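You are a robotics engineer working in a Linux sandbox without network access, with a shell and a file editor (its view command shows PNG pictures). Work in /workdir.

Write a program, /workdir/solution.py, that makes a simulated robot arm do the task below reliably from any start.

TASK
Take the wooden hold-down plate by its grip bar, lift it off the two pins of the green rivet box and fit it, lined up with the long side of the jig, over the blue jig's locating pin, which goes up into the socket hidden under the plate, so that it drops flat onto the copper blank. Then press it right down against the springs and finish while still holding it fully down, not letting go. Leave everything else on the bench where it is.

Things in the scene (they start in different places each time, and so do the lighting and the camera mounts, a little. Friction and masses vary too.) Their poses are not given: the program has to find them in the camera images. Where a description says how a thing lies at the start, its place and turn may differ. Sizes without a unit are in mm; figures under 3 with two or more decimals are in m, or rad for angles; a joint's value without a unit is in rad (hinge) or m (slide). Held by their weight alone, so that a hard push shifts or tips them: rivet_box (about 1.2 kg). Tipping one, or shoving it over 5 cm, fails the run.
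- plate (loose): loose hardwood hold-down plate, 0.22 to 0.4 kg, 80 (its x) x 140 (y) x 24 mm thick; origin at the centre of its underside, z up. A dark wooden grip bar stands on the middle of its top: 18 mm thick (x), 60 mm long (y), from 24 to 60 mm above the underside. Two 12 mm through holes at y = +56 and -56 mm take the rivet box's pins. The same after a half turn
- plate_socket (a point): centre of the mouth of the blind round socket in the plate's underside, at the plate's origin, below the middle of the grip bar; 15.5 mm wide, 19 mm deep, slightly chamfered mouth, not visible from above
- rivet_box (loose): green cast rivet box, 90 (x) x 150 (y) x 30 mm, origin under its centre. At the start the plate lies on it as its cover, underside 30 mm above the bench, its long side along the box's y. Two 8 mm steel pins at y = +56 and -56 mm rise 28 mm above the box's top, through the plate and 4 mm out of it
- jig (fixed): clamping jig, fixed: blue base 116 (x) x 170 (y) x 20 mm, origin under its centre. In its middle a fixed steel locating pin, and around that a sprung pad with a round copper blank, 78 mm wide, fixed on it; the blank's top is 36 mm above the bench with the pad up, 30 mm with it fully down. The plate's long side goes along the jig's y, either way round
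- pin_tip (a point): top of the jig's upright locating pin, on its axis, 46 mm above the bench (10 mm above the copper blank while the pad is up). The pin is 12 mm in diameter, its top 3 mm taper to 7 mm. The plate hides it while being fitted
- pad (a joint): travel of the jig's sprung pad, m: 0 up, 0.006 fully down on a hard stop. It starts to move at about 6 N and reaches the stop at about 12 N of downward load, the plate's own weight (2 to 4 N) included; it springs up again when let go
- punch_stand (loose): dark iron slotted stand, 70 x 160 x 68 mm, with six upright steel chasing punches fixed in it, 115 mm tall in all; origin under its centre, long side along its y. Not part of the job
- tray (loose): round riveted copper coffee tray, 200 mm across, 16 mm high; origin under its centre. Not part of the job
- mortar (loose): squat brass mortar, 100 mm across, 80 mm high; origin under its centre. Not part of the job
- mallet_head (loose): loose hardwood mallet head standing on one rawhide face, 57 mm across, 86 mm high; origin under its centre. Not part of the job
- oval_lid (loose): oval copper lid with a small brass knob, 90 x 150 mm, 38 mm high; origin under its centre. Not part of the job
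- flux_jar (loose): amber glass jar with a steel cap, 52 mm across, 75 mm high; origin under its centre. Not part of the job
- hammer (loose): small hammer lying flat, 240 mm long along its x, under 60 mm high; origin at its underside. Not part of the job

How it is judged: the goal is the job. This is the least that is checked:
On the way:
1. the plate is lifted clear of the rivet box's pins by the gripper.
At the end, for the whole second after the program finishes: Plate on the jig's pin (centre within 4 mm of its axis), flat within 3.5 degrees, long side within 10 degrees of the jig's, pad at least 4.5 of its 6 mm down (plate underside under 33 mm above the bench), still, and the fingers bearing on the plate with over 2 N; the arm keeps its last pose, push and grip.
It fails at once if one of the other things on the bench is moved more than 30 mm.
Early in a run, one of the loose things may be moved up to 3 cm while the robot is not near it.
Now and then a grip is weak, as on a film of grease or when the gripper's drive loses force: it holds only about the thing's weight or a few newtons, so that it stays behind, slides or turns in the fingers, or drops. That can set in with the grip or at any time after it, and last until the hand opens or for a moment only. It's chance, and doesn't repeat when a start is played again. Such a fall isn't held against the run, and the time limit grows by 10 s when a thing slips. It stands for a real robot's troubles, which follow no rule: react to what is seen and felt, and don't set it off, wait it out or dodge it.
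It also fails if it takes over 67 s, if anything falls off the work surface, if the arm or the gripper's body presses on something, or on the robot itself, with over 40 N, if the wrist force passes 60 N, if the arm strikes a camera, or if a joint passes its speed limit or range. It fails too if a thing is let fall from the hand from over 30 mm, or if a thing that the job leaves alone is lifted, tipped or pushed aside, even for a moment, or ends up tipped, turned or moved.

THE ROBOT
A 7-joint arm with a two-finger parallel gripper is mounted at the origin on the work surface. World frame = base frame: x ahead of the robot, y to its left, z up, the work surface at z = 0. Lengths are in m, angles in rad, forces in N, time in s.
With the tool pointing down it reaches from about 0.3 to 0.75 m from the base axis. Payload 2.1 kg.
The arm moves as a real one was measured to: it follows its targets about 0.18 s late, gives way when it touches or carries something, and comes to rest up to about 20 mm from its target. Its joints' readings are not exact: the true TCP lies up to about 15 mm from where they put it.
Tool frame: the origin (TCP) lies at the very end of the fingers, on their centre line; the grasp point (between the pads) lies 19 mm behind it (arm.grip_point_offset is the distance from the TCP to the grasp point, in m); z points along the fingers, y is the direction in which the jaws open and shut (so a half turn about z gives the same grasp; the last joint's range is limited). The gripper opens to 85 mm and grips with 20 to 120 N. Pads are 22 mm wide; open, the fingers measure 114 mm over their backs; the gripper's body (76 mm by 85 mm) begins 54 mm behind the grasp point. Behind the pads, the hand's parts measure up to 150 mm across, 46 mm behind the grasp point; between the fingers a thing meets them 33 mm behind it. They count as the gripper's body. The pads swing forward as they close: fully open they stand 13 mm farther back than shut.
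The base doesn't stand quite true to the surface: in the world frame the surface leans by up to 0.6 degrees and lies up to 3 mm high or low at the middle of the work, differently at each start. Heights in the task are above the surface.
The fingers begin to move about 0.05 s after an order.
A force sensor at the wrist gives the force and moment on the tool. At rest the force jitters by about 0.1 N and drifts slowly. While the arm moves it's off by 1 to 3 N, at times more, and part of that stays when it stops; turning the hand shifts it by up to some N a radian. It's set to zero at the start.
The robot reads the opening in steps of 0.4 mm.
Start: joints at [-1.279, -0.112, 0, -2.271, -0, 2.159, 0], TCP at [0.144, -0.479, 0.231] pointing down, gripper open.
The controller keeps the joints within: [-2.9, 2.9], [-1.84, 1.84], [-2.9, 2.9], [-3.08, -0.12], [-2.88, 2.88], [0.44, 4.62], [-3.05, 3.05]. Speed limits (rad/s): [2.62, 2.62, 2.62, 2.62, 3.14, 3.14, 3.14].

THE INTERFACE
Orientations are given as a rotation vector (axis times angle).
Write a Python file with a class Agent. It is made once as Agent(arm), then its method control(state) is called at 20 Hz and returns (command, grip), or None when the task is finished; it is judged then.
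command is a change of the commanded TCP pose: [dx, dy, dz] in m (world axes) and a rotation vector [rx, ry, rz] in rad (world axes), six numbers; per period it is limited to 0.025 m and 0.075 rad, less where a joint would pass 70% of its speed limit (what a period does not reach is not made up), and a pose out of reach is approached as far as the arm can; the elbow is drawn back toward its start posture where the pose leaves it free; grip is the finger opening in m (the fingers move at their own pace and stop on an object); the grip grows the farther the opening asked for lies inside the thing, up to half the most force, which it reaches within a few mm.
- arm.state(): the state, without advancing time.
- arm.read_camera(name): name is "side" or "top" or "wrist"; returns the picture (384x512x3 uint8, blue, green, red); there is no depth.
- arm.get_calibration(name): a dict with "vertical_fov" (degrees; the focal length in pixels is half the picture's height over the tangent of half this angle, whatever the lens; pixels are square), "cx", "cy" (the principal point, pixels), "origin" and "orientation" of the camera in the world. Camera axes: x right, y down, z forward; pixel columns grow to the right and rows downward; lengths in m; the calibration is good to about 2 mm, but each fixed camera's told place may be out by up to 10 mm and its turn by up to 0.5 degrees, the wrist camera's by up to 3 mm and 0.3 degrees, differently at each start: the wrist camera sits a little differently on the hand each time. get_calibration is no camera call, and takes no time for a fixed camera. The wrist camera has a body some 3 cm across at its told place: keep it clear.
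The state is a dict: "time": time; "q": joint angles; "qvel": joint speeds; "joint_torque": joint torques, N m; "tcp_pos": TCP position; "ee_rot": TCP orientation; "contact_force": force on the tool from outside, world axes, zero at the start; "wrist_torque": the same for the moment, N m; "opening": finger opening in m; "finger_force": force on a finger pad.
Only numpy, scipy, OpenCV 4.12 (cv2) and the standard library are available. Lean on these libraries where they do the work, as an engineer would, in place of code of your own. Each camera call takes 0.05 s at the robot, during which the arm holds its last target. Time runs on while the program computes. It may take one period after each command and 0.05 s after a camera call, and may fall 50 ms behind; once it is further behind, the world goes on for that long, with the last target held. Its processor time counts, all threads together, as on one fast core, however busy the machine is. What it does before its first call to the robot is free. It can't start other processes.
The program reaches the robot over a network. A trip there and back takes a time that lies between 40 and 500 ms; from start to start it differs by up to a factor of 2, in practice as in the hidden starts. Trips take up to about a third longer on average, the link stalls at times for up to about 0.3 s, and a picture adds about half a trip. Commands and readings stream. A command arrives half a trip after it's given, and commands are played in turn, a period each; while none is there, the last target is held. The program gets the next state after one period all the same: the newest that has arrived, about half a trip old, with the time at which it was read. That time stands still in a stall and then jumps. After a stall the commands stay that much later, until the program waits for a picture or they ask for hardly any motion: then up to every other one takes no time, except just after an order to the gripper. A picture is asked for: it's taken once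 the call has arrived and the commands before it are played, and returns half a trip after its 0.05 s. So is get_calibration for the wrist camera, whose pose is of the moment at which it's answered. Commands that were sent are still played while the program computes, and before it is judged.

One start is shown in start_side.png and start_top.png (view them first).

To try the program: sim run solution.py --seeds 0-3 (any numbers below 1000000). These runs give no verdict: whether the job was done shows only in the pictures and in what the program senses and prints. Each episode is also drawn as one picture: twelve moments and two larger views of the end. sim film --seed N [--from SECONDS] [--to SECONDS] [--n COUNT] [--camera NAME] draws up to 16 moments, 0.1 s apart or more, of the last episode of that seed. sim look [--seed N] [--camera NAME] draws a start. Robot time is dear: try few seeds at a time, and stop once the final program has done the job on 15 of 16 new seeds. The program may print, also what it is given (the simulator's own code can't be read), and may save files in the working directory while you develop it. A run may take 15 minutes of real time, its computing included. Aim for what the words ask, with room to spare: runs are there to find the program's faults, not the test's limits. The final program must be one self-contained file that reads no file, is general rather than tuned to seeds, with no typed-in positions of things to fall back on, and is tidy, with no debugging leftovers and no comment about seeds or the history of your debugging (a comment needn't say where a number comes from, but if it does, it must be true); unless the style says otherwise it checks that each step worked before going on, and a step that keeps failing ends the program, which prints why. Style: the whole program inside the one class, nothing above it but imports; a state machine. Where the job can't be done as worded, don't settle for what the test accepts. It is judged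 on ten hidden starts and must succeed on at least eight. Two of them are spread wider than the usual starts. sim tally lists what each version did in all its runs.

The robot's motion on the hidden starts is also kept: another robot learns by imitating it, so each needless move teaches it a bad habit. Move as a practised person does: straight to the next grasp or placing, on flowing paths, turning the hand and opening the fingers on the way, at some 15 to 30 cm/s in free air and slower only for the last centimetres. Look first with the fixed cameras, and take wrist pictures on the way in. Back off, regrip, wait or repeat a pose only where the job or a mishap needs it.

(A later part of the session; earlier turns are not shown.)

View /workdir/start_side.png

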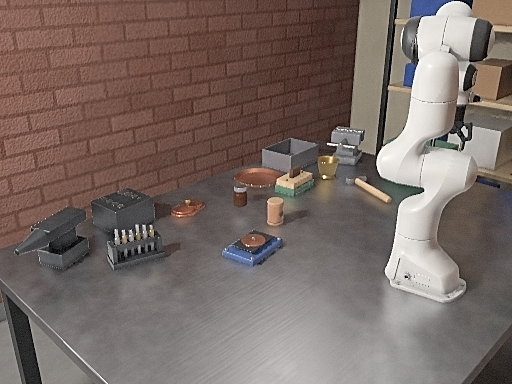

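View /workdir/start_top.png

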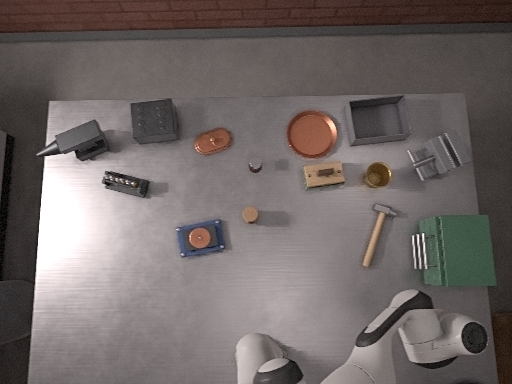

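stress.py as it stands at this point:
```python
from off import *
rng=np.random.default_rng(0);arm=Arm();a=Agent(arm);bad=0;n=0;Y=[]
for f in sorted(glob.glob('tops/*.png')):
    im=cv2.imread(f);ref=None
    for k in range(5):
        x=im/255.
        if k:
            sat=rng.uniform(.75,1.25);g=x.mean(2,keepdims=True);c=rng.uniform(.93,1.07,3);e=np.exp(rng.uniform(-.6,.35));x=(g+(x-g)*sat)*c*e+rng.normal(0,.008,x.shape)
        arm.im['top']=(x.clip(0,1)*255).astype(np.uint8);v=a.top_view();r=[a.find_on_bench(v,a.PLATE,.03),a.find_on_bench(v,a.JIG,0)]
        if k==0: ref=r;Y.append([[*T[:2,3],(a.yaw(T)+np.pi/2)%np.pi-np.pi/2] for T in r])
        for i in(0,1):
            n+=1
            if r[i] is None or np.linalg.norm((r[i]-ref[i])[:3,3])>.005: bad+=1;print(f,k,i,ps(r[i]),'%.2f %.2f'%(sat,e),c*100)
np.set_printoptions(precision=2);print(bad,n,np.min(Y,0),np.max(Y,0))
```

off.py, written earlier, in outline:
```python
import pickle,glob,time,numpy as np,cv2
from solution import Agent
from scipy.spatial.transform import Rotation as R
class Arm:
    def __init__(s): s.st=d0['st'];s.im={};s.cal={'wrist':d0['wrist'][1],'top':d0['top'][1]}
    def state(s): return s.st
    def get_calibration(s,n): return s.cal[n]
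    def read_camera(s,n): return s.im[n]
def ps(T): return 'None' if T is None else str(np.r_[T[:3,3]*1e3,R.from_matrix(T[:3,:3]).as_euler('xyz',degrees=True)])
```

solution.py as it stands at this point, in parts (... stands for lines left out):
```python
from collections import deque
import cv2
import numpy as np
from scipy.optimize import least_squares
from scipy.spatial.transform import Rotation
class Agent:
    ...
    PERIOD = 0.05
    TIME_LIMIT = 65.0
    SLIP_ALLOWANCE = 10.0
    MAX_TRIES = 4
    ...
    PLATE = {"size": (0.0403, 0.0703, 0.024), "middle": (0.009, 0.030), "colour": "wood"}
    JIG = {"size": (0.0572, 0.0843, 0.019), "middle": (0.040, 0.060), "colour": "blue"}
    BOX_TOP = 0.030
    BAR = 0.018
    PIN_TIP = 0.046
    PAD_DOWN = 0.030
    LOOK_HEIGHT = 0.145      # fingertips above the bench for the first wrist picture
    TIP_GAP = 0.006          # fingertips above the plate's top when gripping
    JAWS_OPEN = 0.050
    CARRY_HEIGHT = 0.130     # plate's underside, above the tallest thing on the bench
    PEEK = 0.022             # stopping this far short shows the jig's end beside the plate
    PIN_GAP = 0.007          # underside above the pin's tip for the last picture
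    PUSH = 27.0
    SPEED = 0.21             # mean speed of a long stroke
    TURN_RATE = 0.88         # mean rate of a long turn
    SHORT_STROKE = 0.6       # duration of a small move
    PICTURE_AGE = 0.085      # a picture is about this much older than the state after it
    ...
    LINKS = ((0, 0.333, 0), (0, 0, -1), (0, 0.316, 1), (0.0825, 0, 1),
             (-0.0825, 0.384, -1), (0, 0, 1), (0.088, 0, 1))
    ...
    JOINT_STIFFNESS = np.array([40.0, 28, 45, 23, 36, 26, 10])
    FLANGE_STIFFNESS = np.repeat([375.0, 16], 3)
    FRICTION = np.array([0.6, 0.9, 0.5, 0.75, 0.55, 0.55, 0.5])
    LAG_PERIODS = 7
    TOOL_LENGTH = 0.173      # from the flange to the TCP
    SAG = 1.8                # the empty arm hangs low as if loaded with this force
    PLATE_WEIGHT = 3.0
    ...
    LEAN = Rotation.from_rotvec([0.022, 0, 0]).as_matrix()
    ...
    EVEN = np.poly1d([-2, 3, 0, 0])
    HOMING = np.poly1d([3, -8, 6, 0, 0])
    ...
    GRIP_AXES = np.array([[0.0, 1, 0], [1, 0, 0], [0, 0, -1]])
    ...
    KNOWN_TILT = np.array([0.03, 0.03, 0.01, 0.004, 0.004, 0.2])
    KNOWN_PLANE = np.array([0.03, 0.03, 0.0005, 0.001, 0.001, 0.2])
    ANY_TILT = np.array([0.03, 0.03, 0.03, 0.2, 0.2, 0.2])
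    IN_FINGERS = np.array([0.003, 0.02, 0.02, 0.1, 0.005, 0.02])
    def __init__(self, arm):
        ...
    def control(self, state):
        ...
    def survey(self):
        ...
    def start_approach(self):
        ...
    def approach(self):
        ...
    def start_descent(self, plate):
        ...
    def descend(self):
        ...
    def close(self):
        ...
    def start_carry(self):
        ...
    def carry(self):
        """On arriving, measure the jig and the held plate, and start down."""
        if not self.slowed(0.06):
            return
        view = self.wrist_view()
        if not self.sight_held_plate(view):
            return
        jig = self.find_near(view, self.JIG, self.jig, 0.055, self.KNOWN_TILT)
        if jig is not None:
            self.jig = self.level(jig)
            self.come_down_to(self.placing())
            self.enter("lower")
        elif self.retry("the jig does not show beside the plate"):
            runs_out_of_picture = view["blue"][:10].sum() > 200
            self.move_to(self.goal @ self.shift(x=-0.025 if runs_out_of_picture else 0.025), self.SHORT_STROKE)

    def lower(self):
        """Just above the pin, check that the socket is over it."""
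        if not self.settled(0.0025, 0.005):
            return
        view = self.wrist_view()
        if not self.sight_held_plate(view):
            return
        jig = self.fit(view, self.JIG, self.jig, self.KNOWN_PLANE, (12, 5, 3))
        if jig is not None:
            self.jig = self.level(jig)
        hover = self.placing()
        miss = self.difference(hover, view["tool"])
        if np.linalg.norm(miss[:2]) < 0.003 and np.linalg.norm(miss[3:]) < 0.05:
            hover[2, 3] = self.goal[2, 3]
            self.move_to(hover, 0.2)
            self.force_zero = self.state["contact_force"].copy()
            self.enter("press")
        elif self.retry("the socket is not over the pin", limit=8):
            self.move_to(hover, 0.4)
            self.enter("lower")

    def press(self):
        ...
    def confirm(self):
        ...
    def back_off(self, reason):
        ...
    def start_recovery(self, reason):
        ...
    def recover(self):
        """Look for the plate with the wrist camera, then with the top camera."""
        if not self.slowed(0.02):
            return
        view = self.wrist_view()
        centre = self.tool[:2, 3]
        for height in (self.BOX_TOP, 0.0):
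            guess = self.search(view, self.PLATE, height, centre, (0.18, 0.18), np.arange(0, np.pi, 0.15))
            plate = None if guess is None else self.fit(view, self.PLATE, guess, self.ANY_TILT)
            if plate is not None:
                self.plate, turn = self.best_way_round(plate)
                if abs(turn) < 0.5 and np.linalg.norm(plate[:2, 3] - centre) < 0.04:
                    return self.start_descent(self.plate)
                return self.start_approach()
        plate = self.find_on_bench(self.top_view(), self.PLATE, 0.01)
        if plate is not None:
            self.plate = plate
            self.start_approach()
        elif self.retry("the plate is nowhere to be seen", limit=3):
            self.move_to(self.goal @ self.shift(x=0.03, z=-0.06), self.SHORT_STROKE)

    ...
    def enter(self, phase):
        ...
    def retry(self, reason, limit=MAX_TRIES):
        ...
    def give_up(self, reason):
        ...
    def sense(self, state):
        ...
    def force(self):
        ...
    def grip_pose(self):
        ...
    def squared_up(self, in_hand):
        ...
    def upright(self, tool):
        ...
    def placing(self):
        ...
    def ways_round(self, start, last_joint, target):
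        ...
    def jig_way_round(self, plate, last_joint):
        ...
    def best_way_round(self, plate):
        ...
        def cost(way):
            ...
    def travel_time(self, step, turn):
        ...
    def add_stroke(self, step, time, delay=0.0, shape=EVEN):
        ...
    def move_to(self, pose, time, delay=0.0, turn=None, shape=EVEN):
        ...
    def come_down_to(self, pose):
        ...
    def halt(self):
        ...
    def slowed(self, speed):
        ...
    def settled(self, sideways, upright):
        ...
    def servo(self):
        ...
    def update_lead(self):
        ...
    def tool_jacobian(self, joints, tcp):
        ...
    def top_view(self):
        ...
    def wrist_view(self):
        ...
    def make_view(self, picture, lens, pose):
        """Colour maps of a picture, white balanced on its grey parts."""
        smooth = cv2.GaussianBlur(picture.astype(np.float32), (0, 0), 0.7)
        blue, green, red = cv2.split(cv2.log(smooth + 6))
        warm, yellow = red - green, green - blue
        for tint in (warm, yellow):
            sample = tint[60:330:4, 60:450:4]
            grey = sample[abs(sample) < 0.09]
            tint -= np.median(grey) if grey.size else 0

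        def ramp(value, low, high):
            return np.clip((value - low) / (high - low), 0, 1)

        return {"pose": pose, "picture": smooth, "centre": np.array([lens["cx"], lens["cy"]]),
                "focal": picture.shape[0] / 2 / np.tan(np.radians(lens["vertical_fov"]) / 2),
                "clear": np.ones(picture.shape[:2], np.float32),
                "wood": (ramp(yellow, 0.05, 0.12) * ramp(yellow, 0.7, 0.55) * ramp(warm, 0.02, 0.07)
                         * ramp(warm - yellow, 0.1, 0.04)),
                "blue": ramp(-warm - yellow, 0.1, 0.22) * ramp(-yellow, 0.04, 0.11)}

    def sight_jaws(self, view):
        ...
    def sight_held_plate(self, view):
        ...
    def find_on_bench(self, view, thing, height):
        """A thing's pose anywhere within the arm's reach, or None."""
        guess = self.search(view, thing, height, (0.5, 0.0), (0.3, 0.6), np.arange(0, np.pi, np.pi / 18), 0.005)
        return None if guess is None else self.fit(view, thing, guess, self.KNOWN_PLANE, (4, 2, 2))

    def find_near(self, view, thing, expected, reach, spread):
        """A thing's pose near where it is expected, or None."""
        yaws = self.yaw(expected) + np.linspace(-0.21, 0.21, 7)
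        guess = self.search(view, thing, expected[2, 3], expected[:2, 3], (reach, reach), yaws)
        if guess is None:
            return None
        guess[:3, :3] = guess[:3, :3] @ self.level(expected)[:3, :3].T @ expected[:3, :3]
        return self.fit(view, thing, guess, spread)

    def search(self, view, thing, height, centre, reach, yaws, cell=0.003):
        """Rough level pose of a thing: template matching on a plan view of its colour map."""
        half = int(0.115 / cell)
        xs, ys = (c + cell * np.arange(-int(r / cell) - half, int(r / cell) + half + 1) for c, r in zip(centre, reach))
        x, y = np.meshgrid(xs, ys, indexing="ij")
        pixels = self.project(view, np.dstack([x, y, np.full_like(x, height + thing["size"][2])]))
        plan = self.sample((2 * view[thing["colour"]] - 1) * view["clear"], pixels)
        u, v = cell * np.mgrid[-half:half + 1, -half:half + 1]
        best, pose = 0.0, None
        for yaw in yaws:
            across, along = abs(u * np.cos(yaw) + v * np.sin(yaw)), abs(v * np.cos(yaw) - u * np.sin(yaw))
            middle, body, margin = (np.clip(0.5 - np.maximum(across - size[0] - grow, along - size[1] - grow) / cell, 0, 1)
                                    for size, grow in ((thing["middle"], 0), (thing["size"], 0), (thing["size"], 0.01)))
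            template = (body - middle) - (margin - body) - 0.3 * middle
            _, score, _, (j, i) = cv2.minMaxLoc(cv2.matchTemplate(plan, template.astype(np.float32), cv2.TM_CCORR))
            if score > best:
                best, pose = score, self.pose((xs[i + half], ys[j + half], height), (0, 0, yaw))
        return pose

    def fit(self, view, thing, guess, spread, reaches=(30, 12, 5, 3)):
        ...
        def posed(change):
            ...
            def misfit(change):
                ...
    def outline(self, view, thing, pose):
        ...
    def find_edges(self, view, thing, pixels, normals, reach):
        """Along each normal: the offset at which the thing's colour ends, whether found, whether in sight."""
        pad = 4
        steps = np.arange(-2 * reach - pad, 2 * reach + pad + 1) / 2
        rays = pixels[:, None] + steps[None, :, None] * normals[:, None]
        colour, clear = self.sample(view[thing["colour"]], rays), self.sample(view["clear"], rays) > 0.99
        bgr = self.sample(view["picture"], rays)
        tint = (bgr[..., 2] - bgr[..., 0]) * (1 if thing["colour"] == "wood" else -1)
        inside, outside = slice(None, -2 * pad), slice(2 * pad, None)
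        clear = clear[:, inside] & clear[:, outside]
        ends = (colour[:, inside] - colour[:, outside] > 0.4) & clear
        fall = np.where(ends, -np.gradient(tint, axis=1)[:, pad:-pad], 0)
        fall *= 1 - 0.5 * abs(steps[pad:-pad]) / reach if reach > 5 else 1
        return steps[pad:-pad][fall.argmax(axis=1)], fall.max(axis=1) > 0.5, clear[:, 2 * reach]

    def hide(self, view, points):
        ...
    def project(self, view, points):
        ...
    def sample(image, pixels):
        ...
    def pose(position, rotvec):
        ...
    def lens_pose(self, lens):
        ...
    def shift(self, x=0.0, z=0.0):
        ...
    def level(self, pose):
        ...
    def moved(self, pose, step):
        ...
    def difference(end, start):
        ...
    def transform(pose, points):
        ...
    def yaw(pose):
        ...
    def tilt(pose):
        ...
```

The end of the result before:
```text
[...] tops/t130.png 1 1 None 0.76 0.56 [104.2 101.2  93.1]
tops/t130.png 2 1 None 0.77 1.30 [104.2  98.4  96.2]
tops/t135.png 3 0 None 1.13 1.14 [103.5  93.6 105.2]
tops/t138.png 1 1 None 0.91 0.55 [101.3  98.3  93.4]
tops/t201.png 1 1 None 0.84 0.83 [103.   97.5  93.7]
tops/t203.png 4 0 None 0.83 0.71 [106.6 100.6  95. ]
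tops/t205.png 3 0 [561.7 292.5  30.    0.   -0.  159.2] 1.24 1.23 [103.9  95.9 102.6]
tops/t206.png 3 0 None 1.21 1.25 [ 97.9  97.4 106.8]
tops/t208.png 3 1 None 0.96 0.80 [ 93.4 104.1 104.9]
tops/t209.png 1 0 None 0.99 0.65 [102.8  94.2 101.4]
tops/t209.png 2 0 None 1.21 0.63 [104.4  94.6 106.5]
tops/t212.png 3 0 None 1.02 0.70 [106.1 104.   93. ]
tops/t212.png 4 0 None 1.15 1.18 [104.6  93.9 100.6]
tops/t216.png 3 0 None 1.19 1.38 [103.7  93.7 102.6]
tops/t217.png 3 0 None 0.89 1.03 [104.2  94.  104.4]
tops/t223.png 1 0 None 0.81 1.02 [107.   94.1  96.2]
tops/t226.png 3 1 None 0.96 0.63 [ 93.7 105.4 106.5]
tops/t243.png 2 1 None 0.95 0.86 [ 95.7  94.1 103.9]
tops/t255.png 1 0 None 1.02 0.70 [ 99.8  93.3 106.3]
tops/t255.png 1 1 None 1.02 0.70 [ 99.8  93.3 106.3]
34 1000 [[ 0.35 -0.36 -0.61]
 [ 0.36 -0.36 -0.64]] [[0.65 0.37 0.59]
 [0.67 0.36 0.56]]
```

```bash
cd /workdir; python3 - <<'E'
s=open('solution.py').read()
a="""            sample = tint[60:330:4, 60:450:4]
            grey = sample[abs(sample) < 0.09]
            tint -= np.median(grey) if grey.size else 0
"""
assert a in s
s=s.replace(a,"""            sample = tint[60:330:4, 60:450:4]
            for window in (np.inf, 0.12, 0.06):
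                tint -= np.percentile(sample[abs(sample) < window], 50, method="nearest")
""").replace("white balanced on its grey parts","white balanced on its commonest tint, the grey bench")
open('solution.py','w').write(s)
E
export OMP_NUM_THREADS=1; python3 stress.py
cat > replay.py <<'E'
from off import *
rng=np.random.default_rng(1);a=Agent(Arm());n=bad=0;D=[]
for f in sorted(glob.glob('d/r_*'))[1:]:
    for p in pickle.load(open(f,'rb'))[1]:
        if p['cam']!='wrist':continue
        for k in range(3):
            x=p['im']/255.
            if k: sat=rng.uniform(.8,1.2);g=x.mean(2,keepdims=True);c=rng.uniform(.95,1.05,3);e=np.exp(rng.uniform(-.5,.3));x=(g+(x-g)*sat)*c*e+rng.normal(0,.008,x.shape)
            for col,g,T,pose,tool,clear in p['fits']:
                if T is None: continue
                v=a.make_view((x.clip(0,1)*255).astype(np.uint8),p['cal'],pose);v['clear']=clear.astype(np.float32)
                sp={'approach':a.ANY_TILT,'recover':a.ANY_TILT,'descend':a.KNOWN_TILT}.get(p['phase'],a.IN_FINGERS if col=='wood' else a.KNOWN_TILT if p['phase']=='carry' else a.KNOWN_PLANE)
                U=a.fit(v,a.PLATE if col=='wood' else a.JIG,g,sp,(12,5,3) if sp is a.KNOWN_PLANE else (30,12,5,3));n+=1
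                if U is None or np.linalg.norm((U-T)[:2,3])>.002: bad+=1;print(f[-12:],p['phase'],col,k,ps(U),ps(T),*(['%.2f %.2f'%(sat,e)] if k else []))
print(bad,n)
E
python3 replay.py
```

```text
tops/t114.png 1 0 None 0.76 1.34 [106.4  96.5  93.1]
tops/t114.png 1 1 None 0.76 1.34 [106.4  96.5  93.1]
tops/t115.png 1 0 None 0.97 1.06 [105.2  94.8  93.9]
tops/t115.png 2 1 None 0.82 0.76 [104.8  95.1  99.8]
tops/t119.png 1 1 None 0.79 0.72 [106.5 100.1  97.9]
tops/t130.png 1 1 None 0.76 0.56 [104.2 101.2  93.1]
tops/t130.png 2 1 None 0.77 1.30 [104.2  98.4  96.2]
tops/t138.png 1 1 None 0.91 0.55 [101.3  98.3  93.4]
tops/t201.png 1 1 None 0.84 0.83 [103.   97.5  93.7]
tops/t203.png 4 0 None 0.83 0.71 [106.6 100.6  95. ]
tops/t212.png 3 0 None 1.02 0.70 [106.1 104.   93. ]
tops/t214.png 1 0 None 1.04 0.59 [105.   96.4  95.5]
12 1000 [[ 0.35 -0.36 -0.61]
 [ 0.36 -0.36 -0.63]] [[0.65 0.37 0.59]
 [0.67 0.36 0.56]]
45763027.pkl carry wood 2 [ 558.4 -144.8  108.3    2.4    0.1  -22.3] [ 552.  -142.8  128.5   -1.4    0.1  -23.2] 0.89 1.34
57879720.pkl carry blue 2 [ 635.8  222.4  -36.9    0.     0.  -151.1] [ 630.6  214.4    1.5   -0.     0.  -151.1] 0.86 1.00
08666806.pkl recover wood 2 None [504.6  68.1  36.2  -1.4 -47.5 144. ] 0.89 1.00
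40158269.pkl descend wood 0 [457.2 -97.5  -3.    0.    0.   -9.3] [455.3 -96.8   0.3   0.8   8.5  -9.2]
42242545.pkl approach wood 1 [ 502.5 -372.1   43.9  -28.3   16.1  163.3] [ 504.6 -362.1   53.7  -24.6   19.9  163.5] 1.14 1.33
5 492
```

```bash
cd /workdir; cat > dbg.py <<'E'
from off import *
arm=Arm();a=Agent(arm);O=[]
for f,sat,e,c in(('115',.97,1.06,[1.052,.948,.939]),('212',1.02,.7,[1.061,1.04,.93]),('201',.84,.83,[1.03,.975,.937])):
    x=cv2.imread(f'tops/t{f}.png')/255;g=x.mean(2,keepdims=True);x=(g+(x-g)*sat)*c*e
    arm.im['top']=(x.clip(0,1)*255).astype(np.uint8);v=a.top_view()
    O.append(np.hstack([arm.im['top'],(np.dstack([v['blue'],v['wood'],v['wood']])*255).astype(np.uint8)]))
cv2.imwrite('m.png',np.vstack(O))
E
python3 dbg.py
```

View /workdir/m.png

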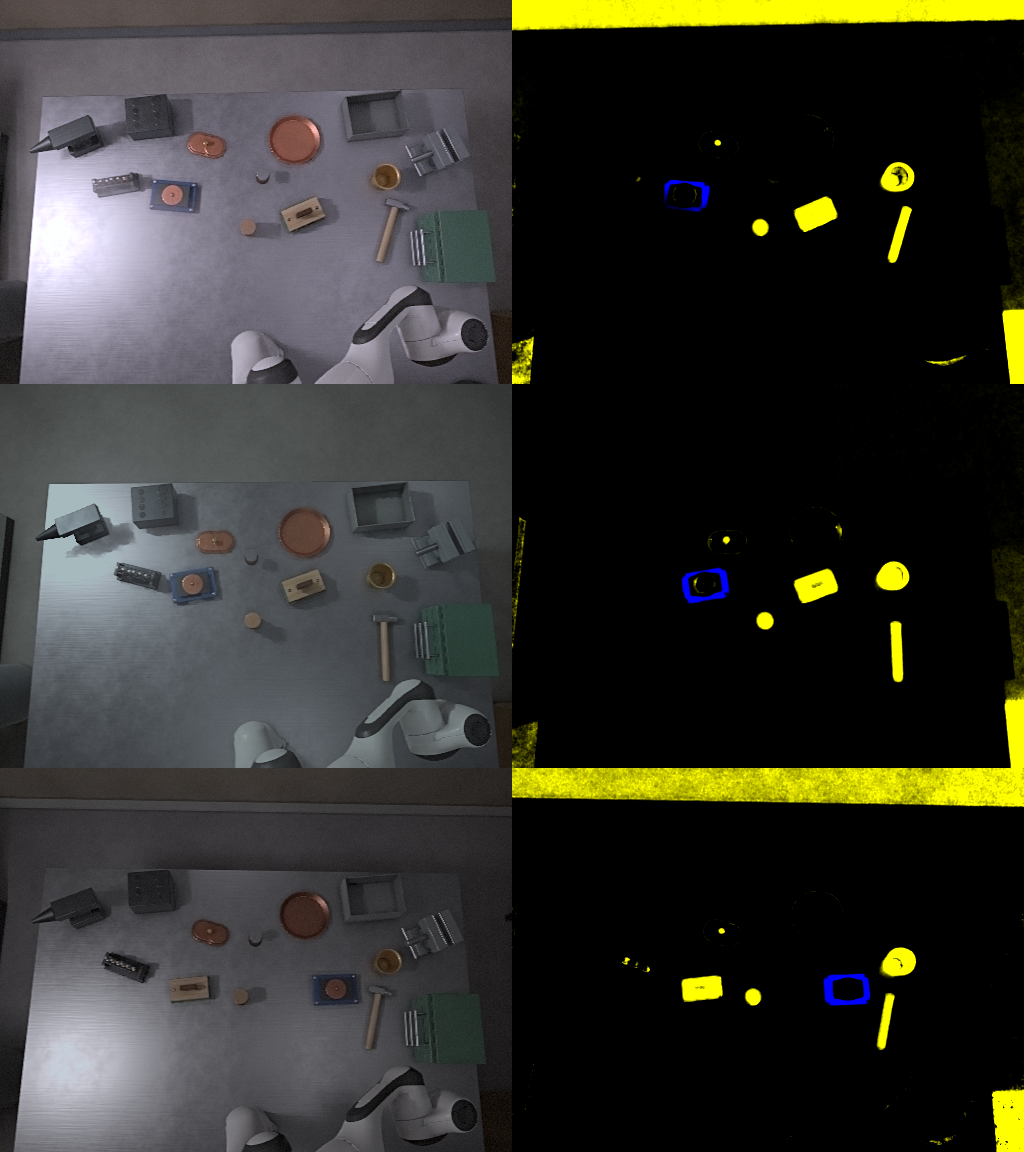

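```bash
cd /workdir; python3 - <<'E'
s=open('solution.py').read()
def rep(a,b,n=1):
    global s
    assert s.count(a)==n,(a,s.count(a))
    s=s.replace(a,b)
rep("""                "clear": np.ones(picture.shape[:2], np.float32),
""","""                "clear": np.ones(picture.shape[:2], np.float32),
                "red_minus_blue": cv2.exp(green + warm) - cv2.exp(green - yellow),
""")
rep("""        bgr = self.sample(view["picture"], rays)
        tint = (bgr[..., 2] - bgr[..., 0]) * (1""","""        tint = self.sample(view["red_minus_blue"], rays) * (1""")
rep("""        if jig is not None:
            self.jig = self.level(jig)
            self.come""","""        if jig is not None and abs(jig[2, 3]) < 0.025:
            self.jig = self.level(jig)
            self.come""")
rep("""            if plate is not None:
                break""","""            if plate is not None and abs((np.linalg.inv(view["tool"]) @ plate)[1, 3]) < 0.0055:
                break""")
open('solution.py','w').write(s)
E
export OMP_NUM_THREADS=1; python3 stress.py; python3 replay.py; sed -n 1,345p solution.py
```

```text
45763027.pkl carry wood 2 [ 558.3 -144.9  107.9    2.2    0.1  -22.3] [ 552.  -142.8  128.5   -1.4    0.1  -23.2] 0.89 1.34
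57879720.pkl carry blue 2 [ 636.3  222.7  -37.     0.     0.  -151. ] [ 630.6  214.4    1.5   -0.     0.  -151.1] 0.86 1.00
08666806.pkl recover wood 2 None [504.6  68.1  36.2  -1.4 -47.5 144. ] 0.89 1.00
40158269.pkl descend wood 1 [457.3 -97.5  -3.    0.    0.   -9.3] [455.3 -96.8   0.3   0.8   8.5  -9.2] 0.84 0.81
42242545.pkl approach wood 1 [ 502.5 -372.1   43.9  -28.3   16.3  163.3] [ 504.6 -362.1   53.7  -24.6   19.9  163.5] 1.14 1.33
5 492
from collections import deque

import cv2
import numpy as np
from scipy.optimize import least_squares
from scipy.spatial.transform import Rotation


class Agent:
    """Moves the hold-down plate from the rivet box onto the jig's pin and presses it down.

    A state machine, one method per state, run once per control period:

        survey -> approach -> descend -> close -> carry -> lower -> press -> done
                     ^                                       ^        |
                     +---- recover (plate lost or missed)    +--------+ (pin missed)

    The top camera finds the plate and the jig roughly. The wrist camera then sees the held
    plate and the jig in one picture, so that the errors of its mount and of the joint
    readings cancel. Poses are 4x4 matrices; units are m, rad, N and s.
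    """

    PERIOD = 0.05
    TIME_LIMIT = 65.0
    SLIP_ALLOWANCE = 10.0
    MAX_TRIES = 4

    # Half width, half length and height of the outlines as the cameras see them (the jig's
    # edges are rounded), and the half sizes of their differently coloured middles.
    PLATE = {"size": (0.0403, 0.0703, 0.024), "middle": (0.009, 0.030), "colour": "wood"}
    JIG = {"size": (0.0572, 0.0843, 0.019), "middle": (0.040, 0.060), "colour": "blue"}
    BOX_TOP = 0.030
    BAR = 0.018
    PIN_TIP = 0.046
    PAD_DOWN = 0.030

    LOOK_HEIGHT = 0.145      # fingertips above the bench for the first wrist picture
    TIP_GAP = 0.006          # fingertips above the plate's top when gripping
    JAWS_OPEN = 0.050
    CARRY_HEIGHT = 0.130     # plate's underside, above the tallest thing on the bench
    PEEK = 0.022             # stopping this far short shows the jig's end beside the plate
    PIN_GAP = 0.007          # underside above the pin's tip for the last picture
    PUSH = 27.0
    SPEED = 0.21             # mean speed of a long stroke
    TURN_RATE = 0.88         # mean rate of a long turn
    SHORT_STROKE = 0.6       # duration of a small move
    PICTURE_AGE = 0.085      # a picture is about this much older than the state after it

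    # Modified Denavit-Hartenberg table (a, d, alpha in quarter turns), for the Jacobian.
    LINKS = ((0, 0.333, 0), (0, 0, -1), (0, 0.316, 1), (0.0825, 0, 1),
             (-0.0825, 0.384, -1), (0, 0, 1), (0.088, 0, 1))
    # The arm's springs and joint friction, fitted to logs of its free motion.
    JOINT_STIFFNESS = np.array([40.0, 28, 45, 23, 36, 26, 10])
    FLANGE_STIFFNESS = np.repeat([375.0, 16], 3)
    FRICTION = np.array([0.6, 0.9, 0.5, 0.75, 0.55, 0.55, 0.5])
    LAG_PERIODS = 7
    TOOL_LENGTH = 0.173      # from the flange to the TCP
    SAG = 1.8                # the empty arm hangs low as if loaded with this force
    PLATE_WEIGHT = 3.0
    # The hand's true turn against its readings, as wrist pictures of the bench show it.
    LEAN = Rotation.from_rotvec([0.022, 0, 0]).as_matrix()
    # Share of a stroke done against share of its time: even, or brisk with a slow finish.
    EVEN = np.poly1d([-2, 3, 0, 0])
    HOMING = np.poly1d([3, -8, 6, 0, 0])
    # The tool's frame in the frame of a gripped plate: x along the bar, z down.
    GRIP_AXES = np.array([[0.0, 1, 0], [1, 0, 0], [0, 0, -1]])
    # Spread (x, y, z, turns about x, y, z) allowed to a fitted pose, in the thing's own axes.
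    KNOWN_TILT = np.array([0.03, 0.03, 0.01, 0.004, 0.004, 0.2])
    KNOWN_PLANE = np.array([0.03, 0.03, 0.0005, 0.001, 0.001, 0.2])
    ANY_TILT = np.array([0.03, 0.03, 0.03, 0.2, 0.2, 0.2])
    IN_FINGERS = np.array([0.003, 0.02, 0.02, 0.1, 0.005, 0.02])

    def __init__(self, arm):
        self.arm = arm
        self.phase, self.ticks = "survey", 0
        self.tries = {}
        self.deadline = self.TIME_LIMIT
        self.grip = self.JAWS_OPEN
        self.strokes = []
        self.lead = np.zeros(6)
        self.trim = np.zeros(6)
        self.touching = False
        self.holding = False
        self.disturbed = False
        self.jaws_sighted = False
        self.top_error = np.zeros(2)
        self.plate = self.jig = self.in_hand = self.force_zero = None
        self.sense(arm.state())
        self.ref, self.goal, self.sent = self.tool.copy(), self.tool.copy(), self.tool.copy()
        self.recent = deque([self.tool.copy()] * 2, maxlen=self.LAG_PERIODS + 1)
        self.wrist_lens = arm.get_calibration("wrist")
        told = self.pose(self.state["tcp_pos"], self.state["ee_rot"])
        self.mount = np.linalg.inv(told) @ self.lens_pose(self.wrist_lens)

    def control(self, state):
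        self.sense(state)
        self.ticks += 1
        if state["time"] > self.deadline:
            self.give_up(f"out of time in state '{self.phase}'")
        elif self.holding and state["opening"] < self.BAR - 0.005:
            self.deadline = self.TIME_LIMIT + self.SLIP_ALLOWANCE
            self.start_recovery("the plate slipped out of the fingers")
        else:
            getattr(self, self.phase)()
        if self.phase in ("done", "failed"):
            return None
        return self.servo(), self.grip

    # ------------------------------------------------------------------ states

    def survey(self):
        """Find the plate and the jig with the top camera."""
        view = self.top_view()
        self.plate = self.find_on_bench(view, self.PLATE, self.BOX_TOP)
        self.jig = self.find_on_bench(view, self.JIG, 0.0)
        if self.plate is not None and self.jig is not None:
            self.start_approach()
        else:
            self.retry("the top camera does not show both the plate and the jig")

    def start_approach(self):
        """Swing over to the plate, turning the hand on the way."""
        self.plate, turn = self.best_way_round(self.plate)
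        above = self.level(self.plate) @ self.grip_pose()
        above[2, 3] = self.LOOK_HEIGHT
        start, end = self.goal[:3, 3].copy(), above[:3, 3]
        time = self.travel_time(end - start, turn)
        self.move_to(above, time, turn=turn)
        nearest = min(np.linspace(start[:2], end[:2], 21), key=np.linalg.norm)
        radius = np.linalg.norm(nearest)
        if radius < min(0.38, np.linalg.norm(start[:2]), np.linalg.norm(end[:2])):
            bow = np.r_[nearest / radius * (0.38 - radius), np.zeros(4)]
            self.add_stroke(bow, time / 2)
            self.add_stroke(-bow, time / 2, delay=time / 2)
        self.enter("approach")

    def approach(self):
        """On arriving above the plate, measure it with the wrist camera."""
        if not self.slowed(0.06):
            return
        view = self.wrist_view()
        spread = self.ANY_TILT if self.disturbed else self.KNOWN_TILT
        plate = self.find_near(view, self.PLATE, self.plate, 0.075, spread)
        if plate is None:
            return self.start_recovery("the plate is not under the hand")
        if not self.disturbed:
            self.top_error = plate[:2, 3] - self.plate[:2, 3]
            self.jig[:2, 3] += self.top_error
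        self.start_descent(plate)

    def start_descent(self, plate):
        """Bring the open fingers down on both sides of the bar."""
        self.plate = self.level(plate) if self.tilt(plate) < 0.05 else plate
        if self.tilt(plate) > 0.6:
            return self.give_up("the plate lies too steeply to be gripped by its bar")
        self.come_down_to(self.plate @ self.grip_pose())
        self.force_zero = self.state["contact_force"].copy()
        self.enter("descend")

    def descend(self):
        """Check that the bar stands midway between the fingers, then close them."""
        if np.linalg.norm(self.force()) > 14:
            return self.start_recovery("the fingers met something on the way down")
        if not self.settled(0.0022, 0.0045) or self.state["opening"] < self.JAWS_OPEN - 0.01:
            return
        view = self.wrist_view()
        plate = self.fit(view, self.PLATE, self.plate, self.KNOWN_TILT, (14, 5, 3))
        if plate is None:
            return self.start_recovery("the plate is not between the fingers")
        self.in_hand = np.linalg.inv(view["tool"]) @ plate
        along, across, depth = self.in_hand[:3, 3]
        gap = depth - self.PLATE["size"][2]
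        if abs(across) < 0.003 and abs(along) < 0.007 and abs(gap - self.TIP_GAP) < 0.005:
            self.grip = 0.0
            self.enter("close")
        elif self.retry("the fingers are not lined up with the bar"):
            self.plate[:3, 3] = plate[:3, 3]
            self.move_to(self.plate @ self.grip_pose(), 0.35)
            self.enter("descend")

    def close(self):
        """Wait for the fingers to bear firmly on the bar."""
        on_bar = abs(self.state["opening"] - self.BAR) < 0.004
        if on_bar and self.state["finger_force"] > 25:
            self.holding = True
            self.in_hand = self.squared_up(self.in_hand)
            self.start_carry()
        elif self.ticks > 30 and not on_bar:
            self.start_recovery("the fingers did not close on the bar")
        elif self.ticks > 30 and self.retry("the grip is too weak"):
            self.grip = self.JAWS_OPEN
            self.enter("descend")

    def start_carry(self):
        """Rise straight off the pins, then curve over to just short of the jig."""
        self.goal[:3, 3] = self.tool[:3, 3]
        self.jig, turn = self.jig_way_round(self.plate, self.state["q"][6])
        far = np.linalg.norm(self.jig[:2, 3] - self.plate[:2, 3]) > 0.03
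        height = max(self.CARRY_HEIGHT if far else 0.07, self.plate[2, 3] + 0.02)
        lifted = self.shift(z=height - self.plate[2, 3]) @ self.goal
        self.move_to(lifted, 1.1)
        over = self.level(self.jig) @ self.grip_pose() @ self.shift(x=self.PEEK)
        over[2, 3] = lifted[2, 3]
        time = self.travel_time(over[:3, 3] - lifted[:3, 3], turn)
        self.move_to(over, time, delay=0.65, turn=turn)
        self.enter("carry")

    def carry(self):
        """On arriving, measure the jig and the held plate, and start down."""
        if not self.slowed(0.06):
            return
        view = self.wrist_view()
        if not self.sight_held_plate(view):
            return
        jig = self.find_near(view, self.JIG, self.jig, 0.055, self.KNOWN_TILT)
        if jig is not None and abs(jig[2, 3]) < 0.025:
            self.jig = self.level(jig)
            self.come_down_to(self.placing())
            self.enter("lower")
        elif self.retry("the jig does not show beside the plate"):
            runs_out_of_picture = view["blue"][:10].sum() > 200
            self.move_to(self.goal @ self.shift(x=-0.025 if runs_out_of_picture else 0.025), self.SHORT_STROKE)

    def lower(self):
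        """Just above the pin, check that the socket is over it."""
        if not self.settled(0.0025, 0.005):
            return
        view = self.wrist_view()
        if not self.sight_held_plate(view):
            return
        jig = self.fit(view, self.JIG, self.jig, self.KNOWN_PLANE, (12, 5, 3))
        if jig is not None:
            self.jig = self.level(jig)
        hover = self.placing()
        miss = self.difference(hover, view["tool"])
        if np.linalg.norm(miss[:2]) < 0.003 and np.linalg.norm(miss[3:]) < 0.05:
            hover[2, 3] = self.goal[2, 3]
            self.move_to(hover, 0.2)
            self.force_zero = self.state["contact_force"].copy()
            self.enter("press")
        elif self.retry("the socket is not over the pin", limit=8):
            self.move_to(hover, 0.4)
            self.enter("lower")

    def press(self):
        """Go down under force control until the pad is on its stop."""
        push = self.force()[2]
        height = (self.tool @ self.in_hand)[2, 3] - self.jig[2, 3]
        self.touching = self.touching or push > 5 or height < self.PIN_TIP - 0.003
        sink = np.clip(0.002 * (self.PUSH + 3 - push), -0.02, 0.045)
        self.goal[2, 3] -= sink * self.PERIOD
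        if push > 17 and height > self.PIN_TIP - 0.004 and self.speed < 0.005:
            self.back_off("the plate rests on top of the pin")
        elif push > self.PUSH - 2 and self.speed < 0.004:
            self.enter("confirm")
        elif self.ticks > 120 or height < self.PAD_DOWN - 0.035:
            self.back_off("the push does not build up")

    def confirm(self):
        """Hold the push and check in a picture that the plate is seated."""
        if self.ticks < 4:
            return
        view = self.wrist_view()
        if not self.sight_held_plate(view):
            return
        jig = self.fit(view, self.JIG, self.jig, self.KNOWN_PLANE, (12, 5, 3))
        seat = np.linalg.inv(self.jig if jig is None else jig) @ view["tool"] @ self.in_hand
        if (np.linalg.norm(seat[:2, 3]) > 0.004 or seat[2, 3] > self.PAD_DOWN + 0.003
                or self.tilt(seat) > 0.05 or abs(self.yaw(seat)) > 0.1):
            self.back_off("the plate is not seated on the pin")
        elif self.force()[2] < self.PUSH - 5:
            self.enter("press")
        else:
            print(f"Plate seated on the pin and held down with {self.force()[2]:.0f} N.")
            self.enter("done")

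    def back_off(self, reason):
        """Lift the plate just off the pin, to measure and try again."""
        if self.retry(reason):
            self.halt()
            hover = self.tool.copy()
            hover[2, 3] = self.placing()[2, 3]
            self.move_to(hover, 0.7)
            self.enter("lower")

    def start_recovery(self, reason):
        """Open the hand and stop above the place of the mishap, to look for the plate."""
        if not self.retry(reason):
            return
        self.holding = False
        self.disturbed = True
        self.grip = self.JAWS_OPEN
        self.halt()
        stop = self.upright(self.tool)
        stop[2, 3] = max(self.ref[2, 3], self.LOOK_HEIGHT)
        self.move_to(stop, 0.8)
        self.enter("recover")

    def recover(self):
        """Look for the plate with the wrist camera, then with the top camera."""
        if not self.slowed(0.02):
            return
        view = self.wrist_view()
        centre = self.tool[:2, 3]
        for height in (self.BOX_TOP, 0.0):
            guess = self.search(view, self.PLATE, height, centre, (0.18, 0.18), np.arange(0, np.pi, 0.15))
            plate = None if guess is None else self.fit(view, self.PLATE, guess, self.ANY_TILT)
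            if plate is not None:
                self.plate, turn = self.best_way_round(plate)
                if abs(turn) < 0.5 and np.linalg.norm(plate[:2, 3] - centre) < 0.04:
                    return self.start_descent(self.plate)
                return self.start_approach()
        plate = self.find_on_bench(self.top_view(), self.PLATE, 0.01)
        if plate is not None:
            self.plate = plate
            self.start_approach()
        elif self.retry("the plate is nowhere to be seen", limit=3):
            self.move_to(self.goal @ self.shift(x=0.03, z=-0.06), self.SHORT_STROKE)

    # ------------------------------------------------------------------ bookkeeping

    def enter(self, phase):
        self.phase, self.ticks = phase, 0

    def retry(self, reason, limit=MAX_TRIES):
        """Count a mishap; returns whether the step may be tried again."""
        self.tries[reason] = self.tries.get(reason, 0) + 1
        if self.tries[reason] > limit:
            self.give_up(f"{reason}, again and again")
            return False
        print(f"{self.state['time']:.1f} s: {reason}; trying again.")
        return True

    def give_up(self, reason):
        print(f"Stopped: {reason}.")
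        self.enter("failed")

    def sense(self, state):
        self.state = state
        self.tool = self.pose(state["tcp_pos"], state["ee_rot"])
        self.tool[:3, :3] = self.LEAN @ self.tool[:3, :3]
        self.jacobian = self.tool_jacobian(state["q"], state["tcp_pos"])
        self.twist = self.jacobian @ state["qvel"]
        self.speed = np.linalg.norm(self.twist[:3])

Traceback (most recent call last):
  File "/workdir/stress.py", line 10, in <module>
    if k==0: ref=r;Y.append([[*T[:2,3],(a.yaw(T)+np.pi/2)%np.pi-np.pi/2] for T in r])
                               ~^^^^^^
TypeError: 'NoneType' object is not subscriptable
```

```bash
cd /workdir; cat > dbg.py <<'E'
from off import *
arm=Arm()
class A(Agent):
    def find_edges(s,*k):
        r=Agent.find_edges(s,*k);s.last=r;return r
a=A(arm);O=[];S=[]
for f in sorted(glob.glob('tops/*.png')):
    arm.im['top']=cv2.imread(f);v=a.top_view()
    for th,h in((a.PLATE,.03),(a.JIG,0)):
        T=a.find_on_bench(v,th,h);o,fo,vi=a.last;S.append((fo.mean(),(fo&(abs(o)<1.2)).mean()))
        if T is None or S[-1][1]<.75:
            print(f,th['colour'],T is None,S[-1]);g=a.search(v,th,h,(.5,0),(.3,.6),np.arange(0,np.pi,np.pi/18),.005);u=a.project(v,g[:3,3]).astype(int)
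            c=lambda i:cv2.resize(i[u[1]-35:u[1]+35,u[0]-35:u[0]+35],None,fx=5,fy=5,interpolation=cv2.INTER_NEAREST)
            O.append(np.vstack([c(arm.im['top']),c((np.dstack([v['blue'],v['wood'],v['wood']])*255).astype(np.uint8))]))
print(np.percentile(np.array(S).reshape(-1,4),[0,5,50],axis=0)*100);cv2.imwrite('m.png',np.hstack(O[:5]))
E
python3 dbg.py
```

View /workdir/m.png

```text
tops/t103.png wood True (np.float64(1.0), np.float64(0.6666666666666666))
tops/t115.png blue False (np.float64(0.6964285714285714), np.float64(0.6741071428571429))
tops/t138.png blue False (np.float64(0.7276785714285714), np.float64(0.6651785714285714))
tops/t228.png wood False (np.float64(1.0), np.float64(0.7183908045977011))
[[ 87.4  66.7  69.6  66.5]
 [100.   87.3  92.3  82.1]
 [100.  100.   99.6  90.2]]
```

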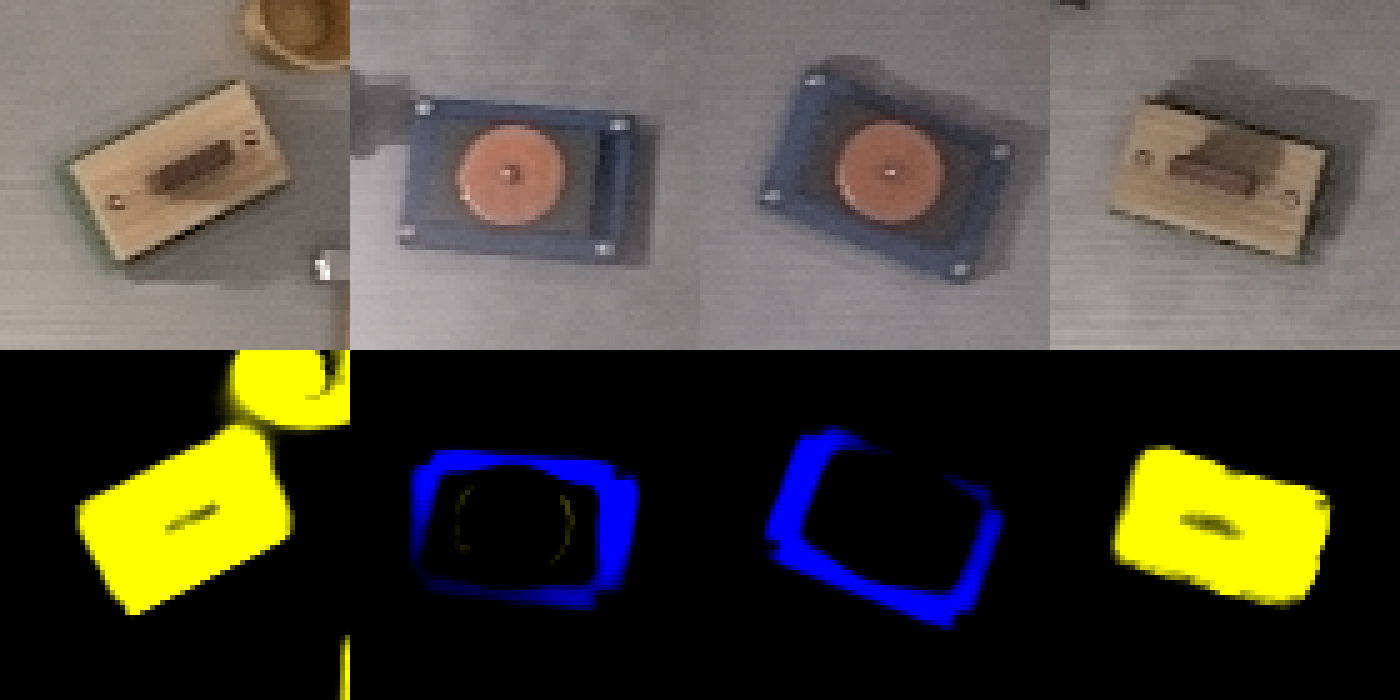

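```bash
cd /workdir; python3 - <<'E'
s=open('solution.py').read()
def rep(a,b,n=1):
    global s
    assert s.count(a)==n,(a,s.count(a))
    s=s.replace(a,b)
rep("""        guess = self.search(view, thing, height, (0.5, 0.0), (0.3, 0.6), np.arange(0, np.pi, np.pi / 18), 0.005)
        return None if guess is None else self.fit(view, thing, guess, self.KNOWN_PLANE, (4, 2, 2))
""","""        yaws = np.arange(0, np.pi, np.pi / 24)
        guess, score = self.search(view, thing, height, (0.5, 0.0), (0.3, 0.6), yaws, cell=0.005)
        if score < thing["least_match"]:
            return None
        pose = self.fit(view, thing, guess, self.KNOWN_PLANE, (4, 2, 2))
        return guess if pose is None else pose
""")
rep("""        guess = self.search(view, thing, expected[2, 3], expected[:2, 3], (reach, reach), yaws)
        if guess is None:
            return None
""","""        guess, _ = self.search(view, thing, expected[2, 3], expected[:2, 3], (reach, reach), yaws)
""")
rep("""            guess = self.search(view, self.PLATE, height, centre, (0.18, 0.18), np.arange(0, np.pi, 0.15))
            plate = None if guess is None else self.fit(""","""            guess, _ = self.search(view, self.PLATE, height, centre, (0.18, 0.18), np.arange(0, np.pi, 0.15))
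            plate = self.fit(""")
rep('"""Rough level pose of a thing: template matching on a plan view of its colour map."""','"""Rough level pose of a thing, and its score (at most 1): template matching on a plan view."""')
rep("best, pose = 0.0, None","best, pose = -np.inf, None")
rep("- 0.3 * middle\n","- 0.3 * middle\n            template /= abs(template).sum()\n")
rep("(0, 0, yaw))\n        return pose\n","(0, 0, yaw))\n        return pose, best\n")
rep('"colour": "wood"}','"colour": "wood", "least_match": 0.0}');rep('"colour": "blue"}','"colour": "blue", "least_match": 0.0}')
open('solution.py','w').write(s)
E
cat > dbg.py <<'E'
from off import *
rng=np.random.default_rng(0);arm=Arm();a=Agent(arm);S=[]
for f in sorted(glob.glob('tops/*.png')):
  for k in range(3):
    x=cv2.imread(f)/255.
    if k: sat=rng.uniform(.75,1.25);g=x.mean(2,keepdims=True);c=rng.uniform(.93,1.07,3);e=np.exp(rng.uniform(-.6,.35));x=(g+(x-g)*sat)*c*e+rng.normal(0,.008,x.shape)
    arm.im['top']=(x.clip(0,1)*255).astype(np.uint8);v=a.top_view();r=[]
    for th,h in((a.PLATE,.03),(a.JIG,0)):
        A=(v,th,h,(.5,0),(.3,.6),np.arange(0,np.pi,np.pi/24),.005);g,s=a.search(*A);cv2.circle(v[th['colour']],a.project(v,g[:3,3]).astype(int).tolist(),30,0,-1);r+=[s,a.search(*A)[1]]
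    S.append(r)
S=np.array(S)*100;print(np.percentile(S[::3],[0,5,50,100],axis=0),np.percentile(S,[0,1,5,50,100],axis=0),(S[:,0]-S[:,1]).min(),(S[:,2]-S[:,3]).min(),sep='\n')
E
OMP_NUM_THREADS=1 python3 dbg.py
```

```text
[[65.9 31.5 46.5 -4.2]
 [69.4 33.8 64.  -4.2]
 [75.4 46.6 72.3 -4.2]
 [86.7 67.3 80.  -4.1]]
[[54.4 20.6 35.6 -4.2]
 [65.3 23.8 47.1 -4.2]
 [67.4 27.6 59.8 -4.2]
 [75.6 46.8 71.3 -4.2]
 [86.7 67.3 80.   1.9]]
0.5719304084777832
39.83970358967781
```

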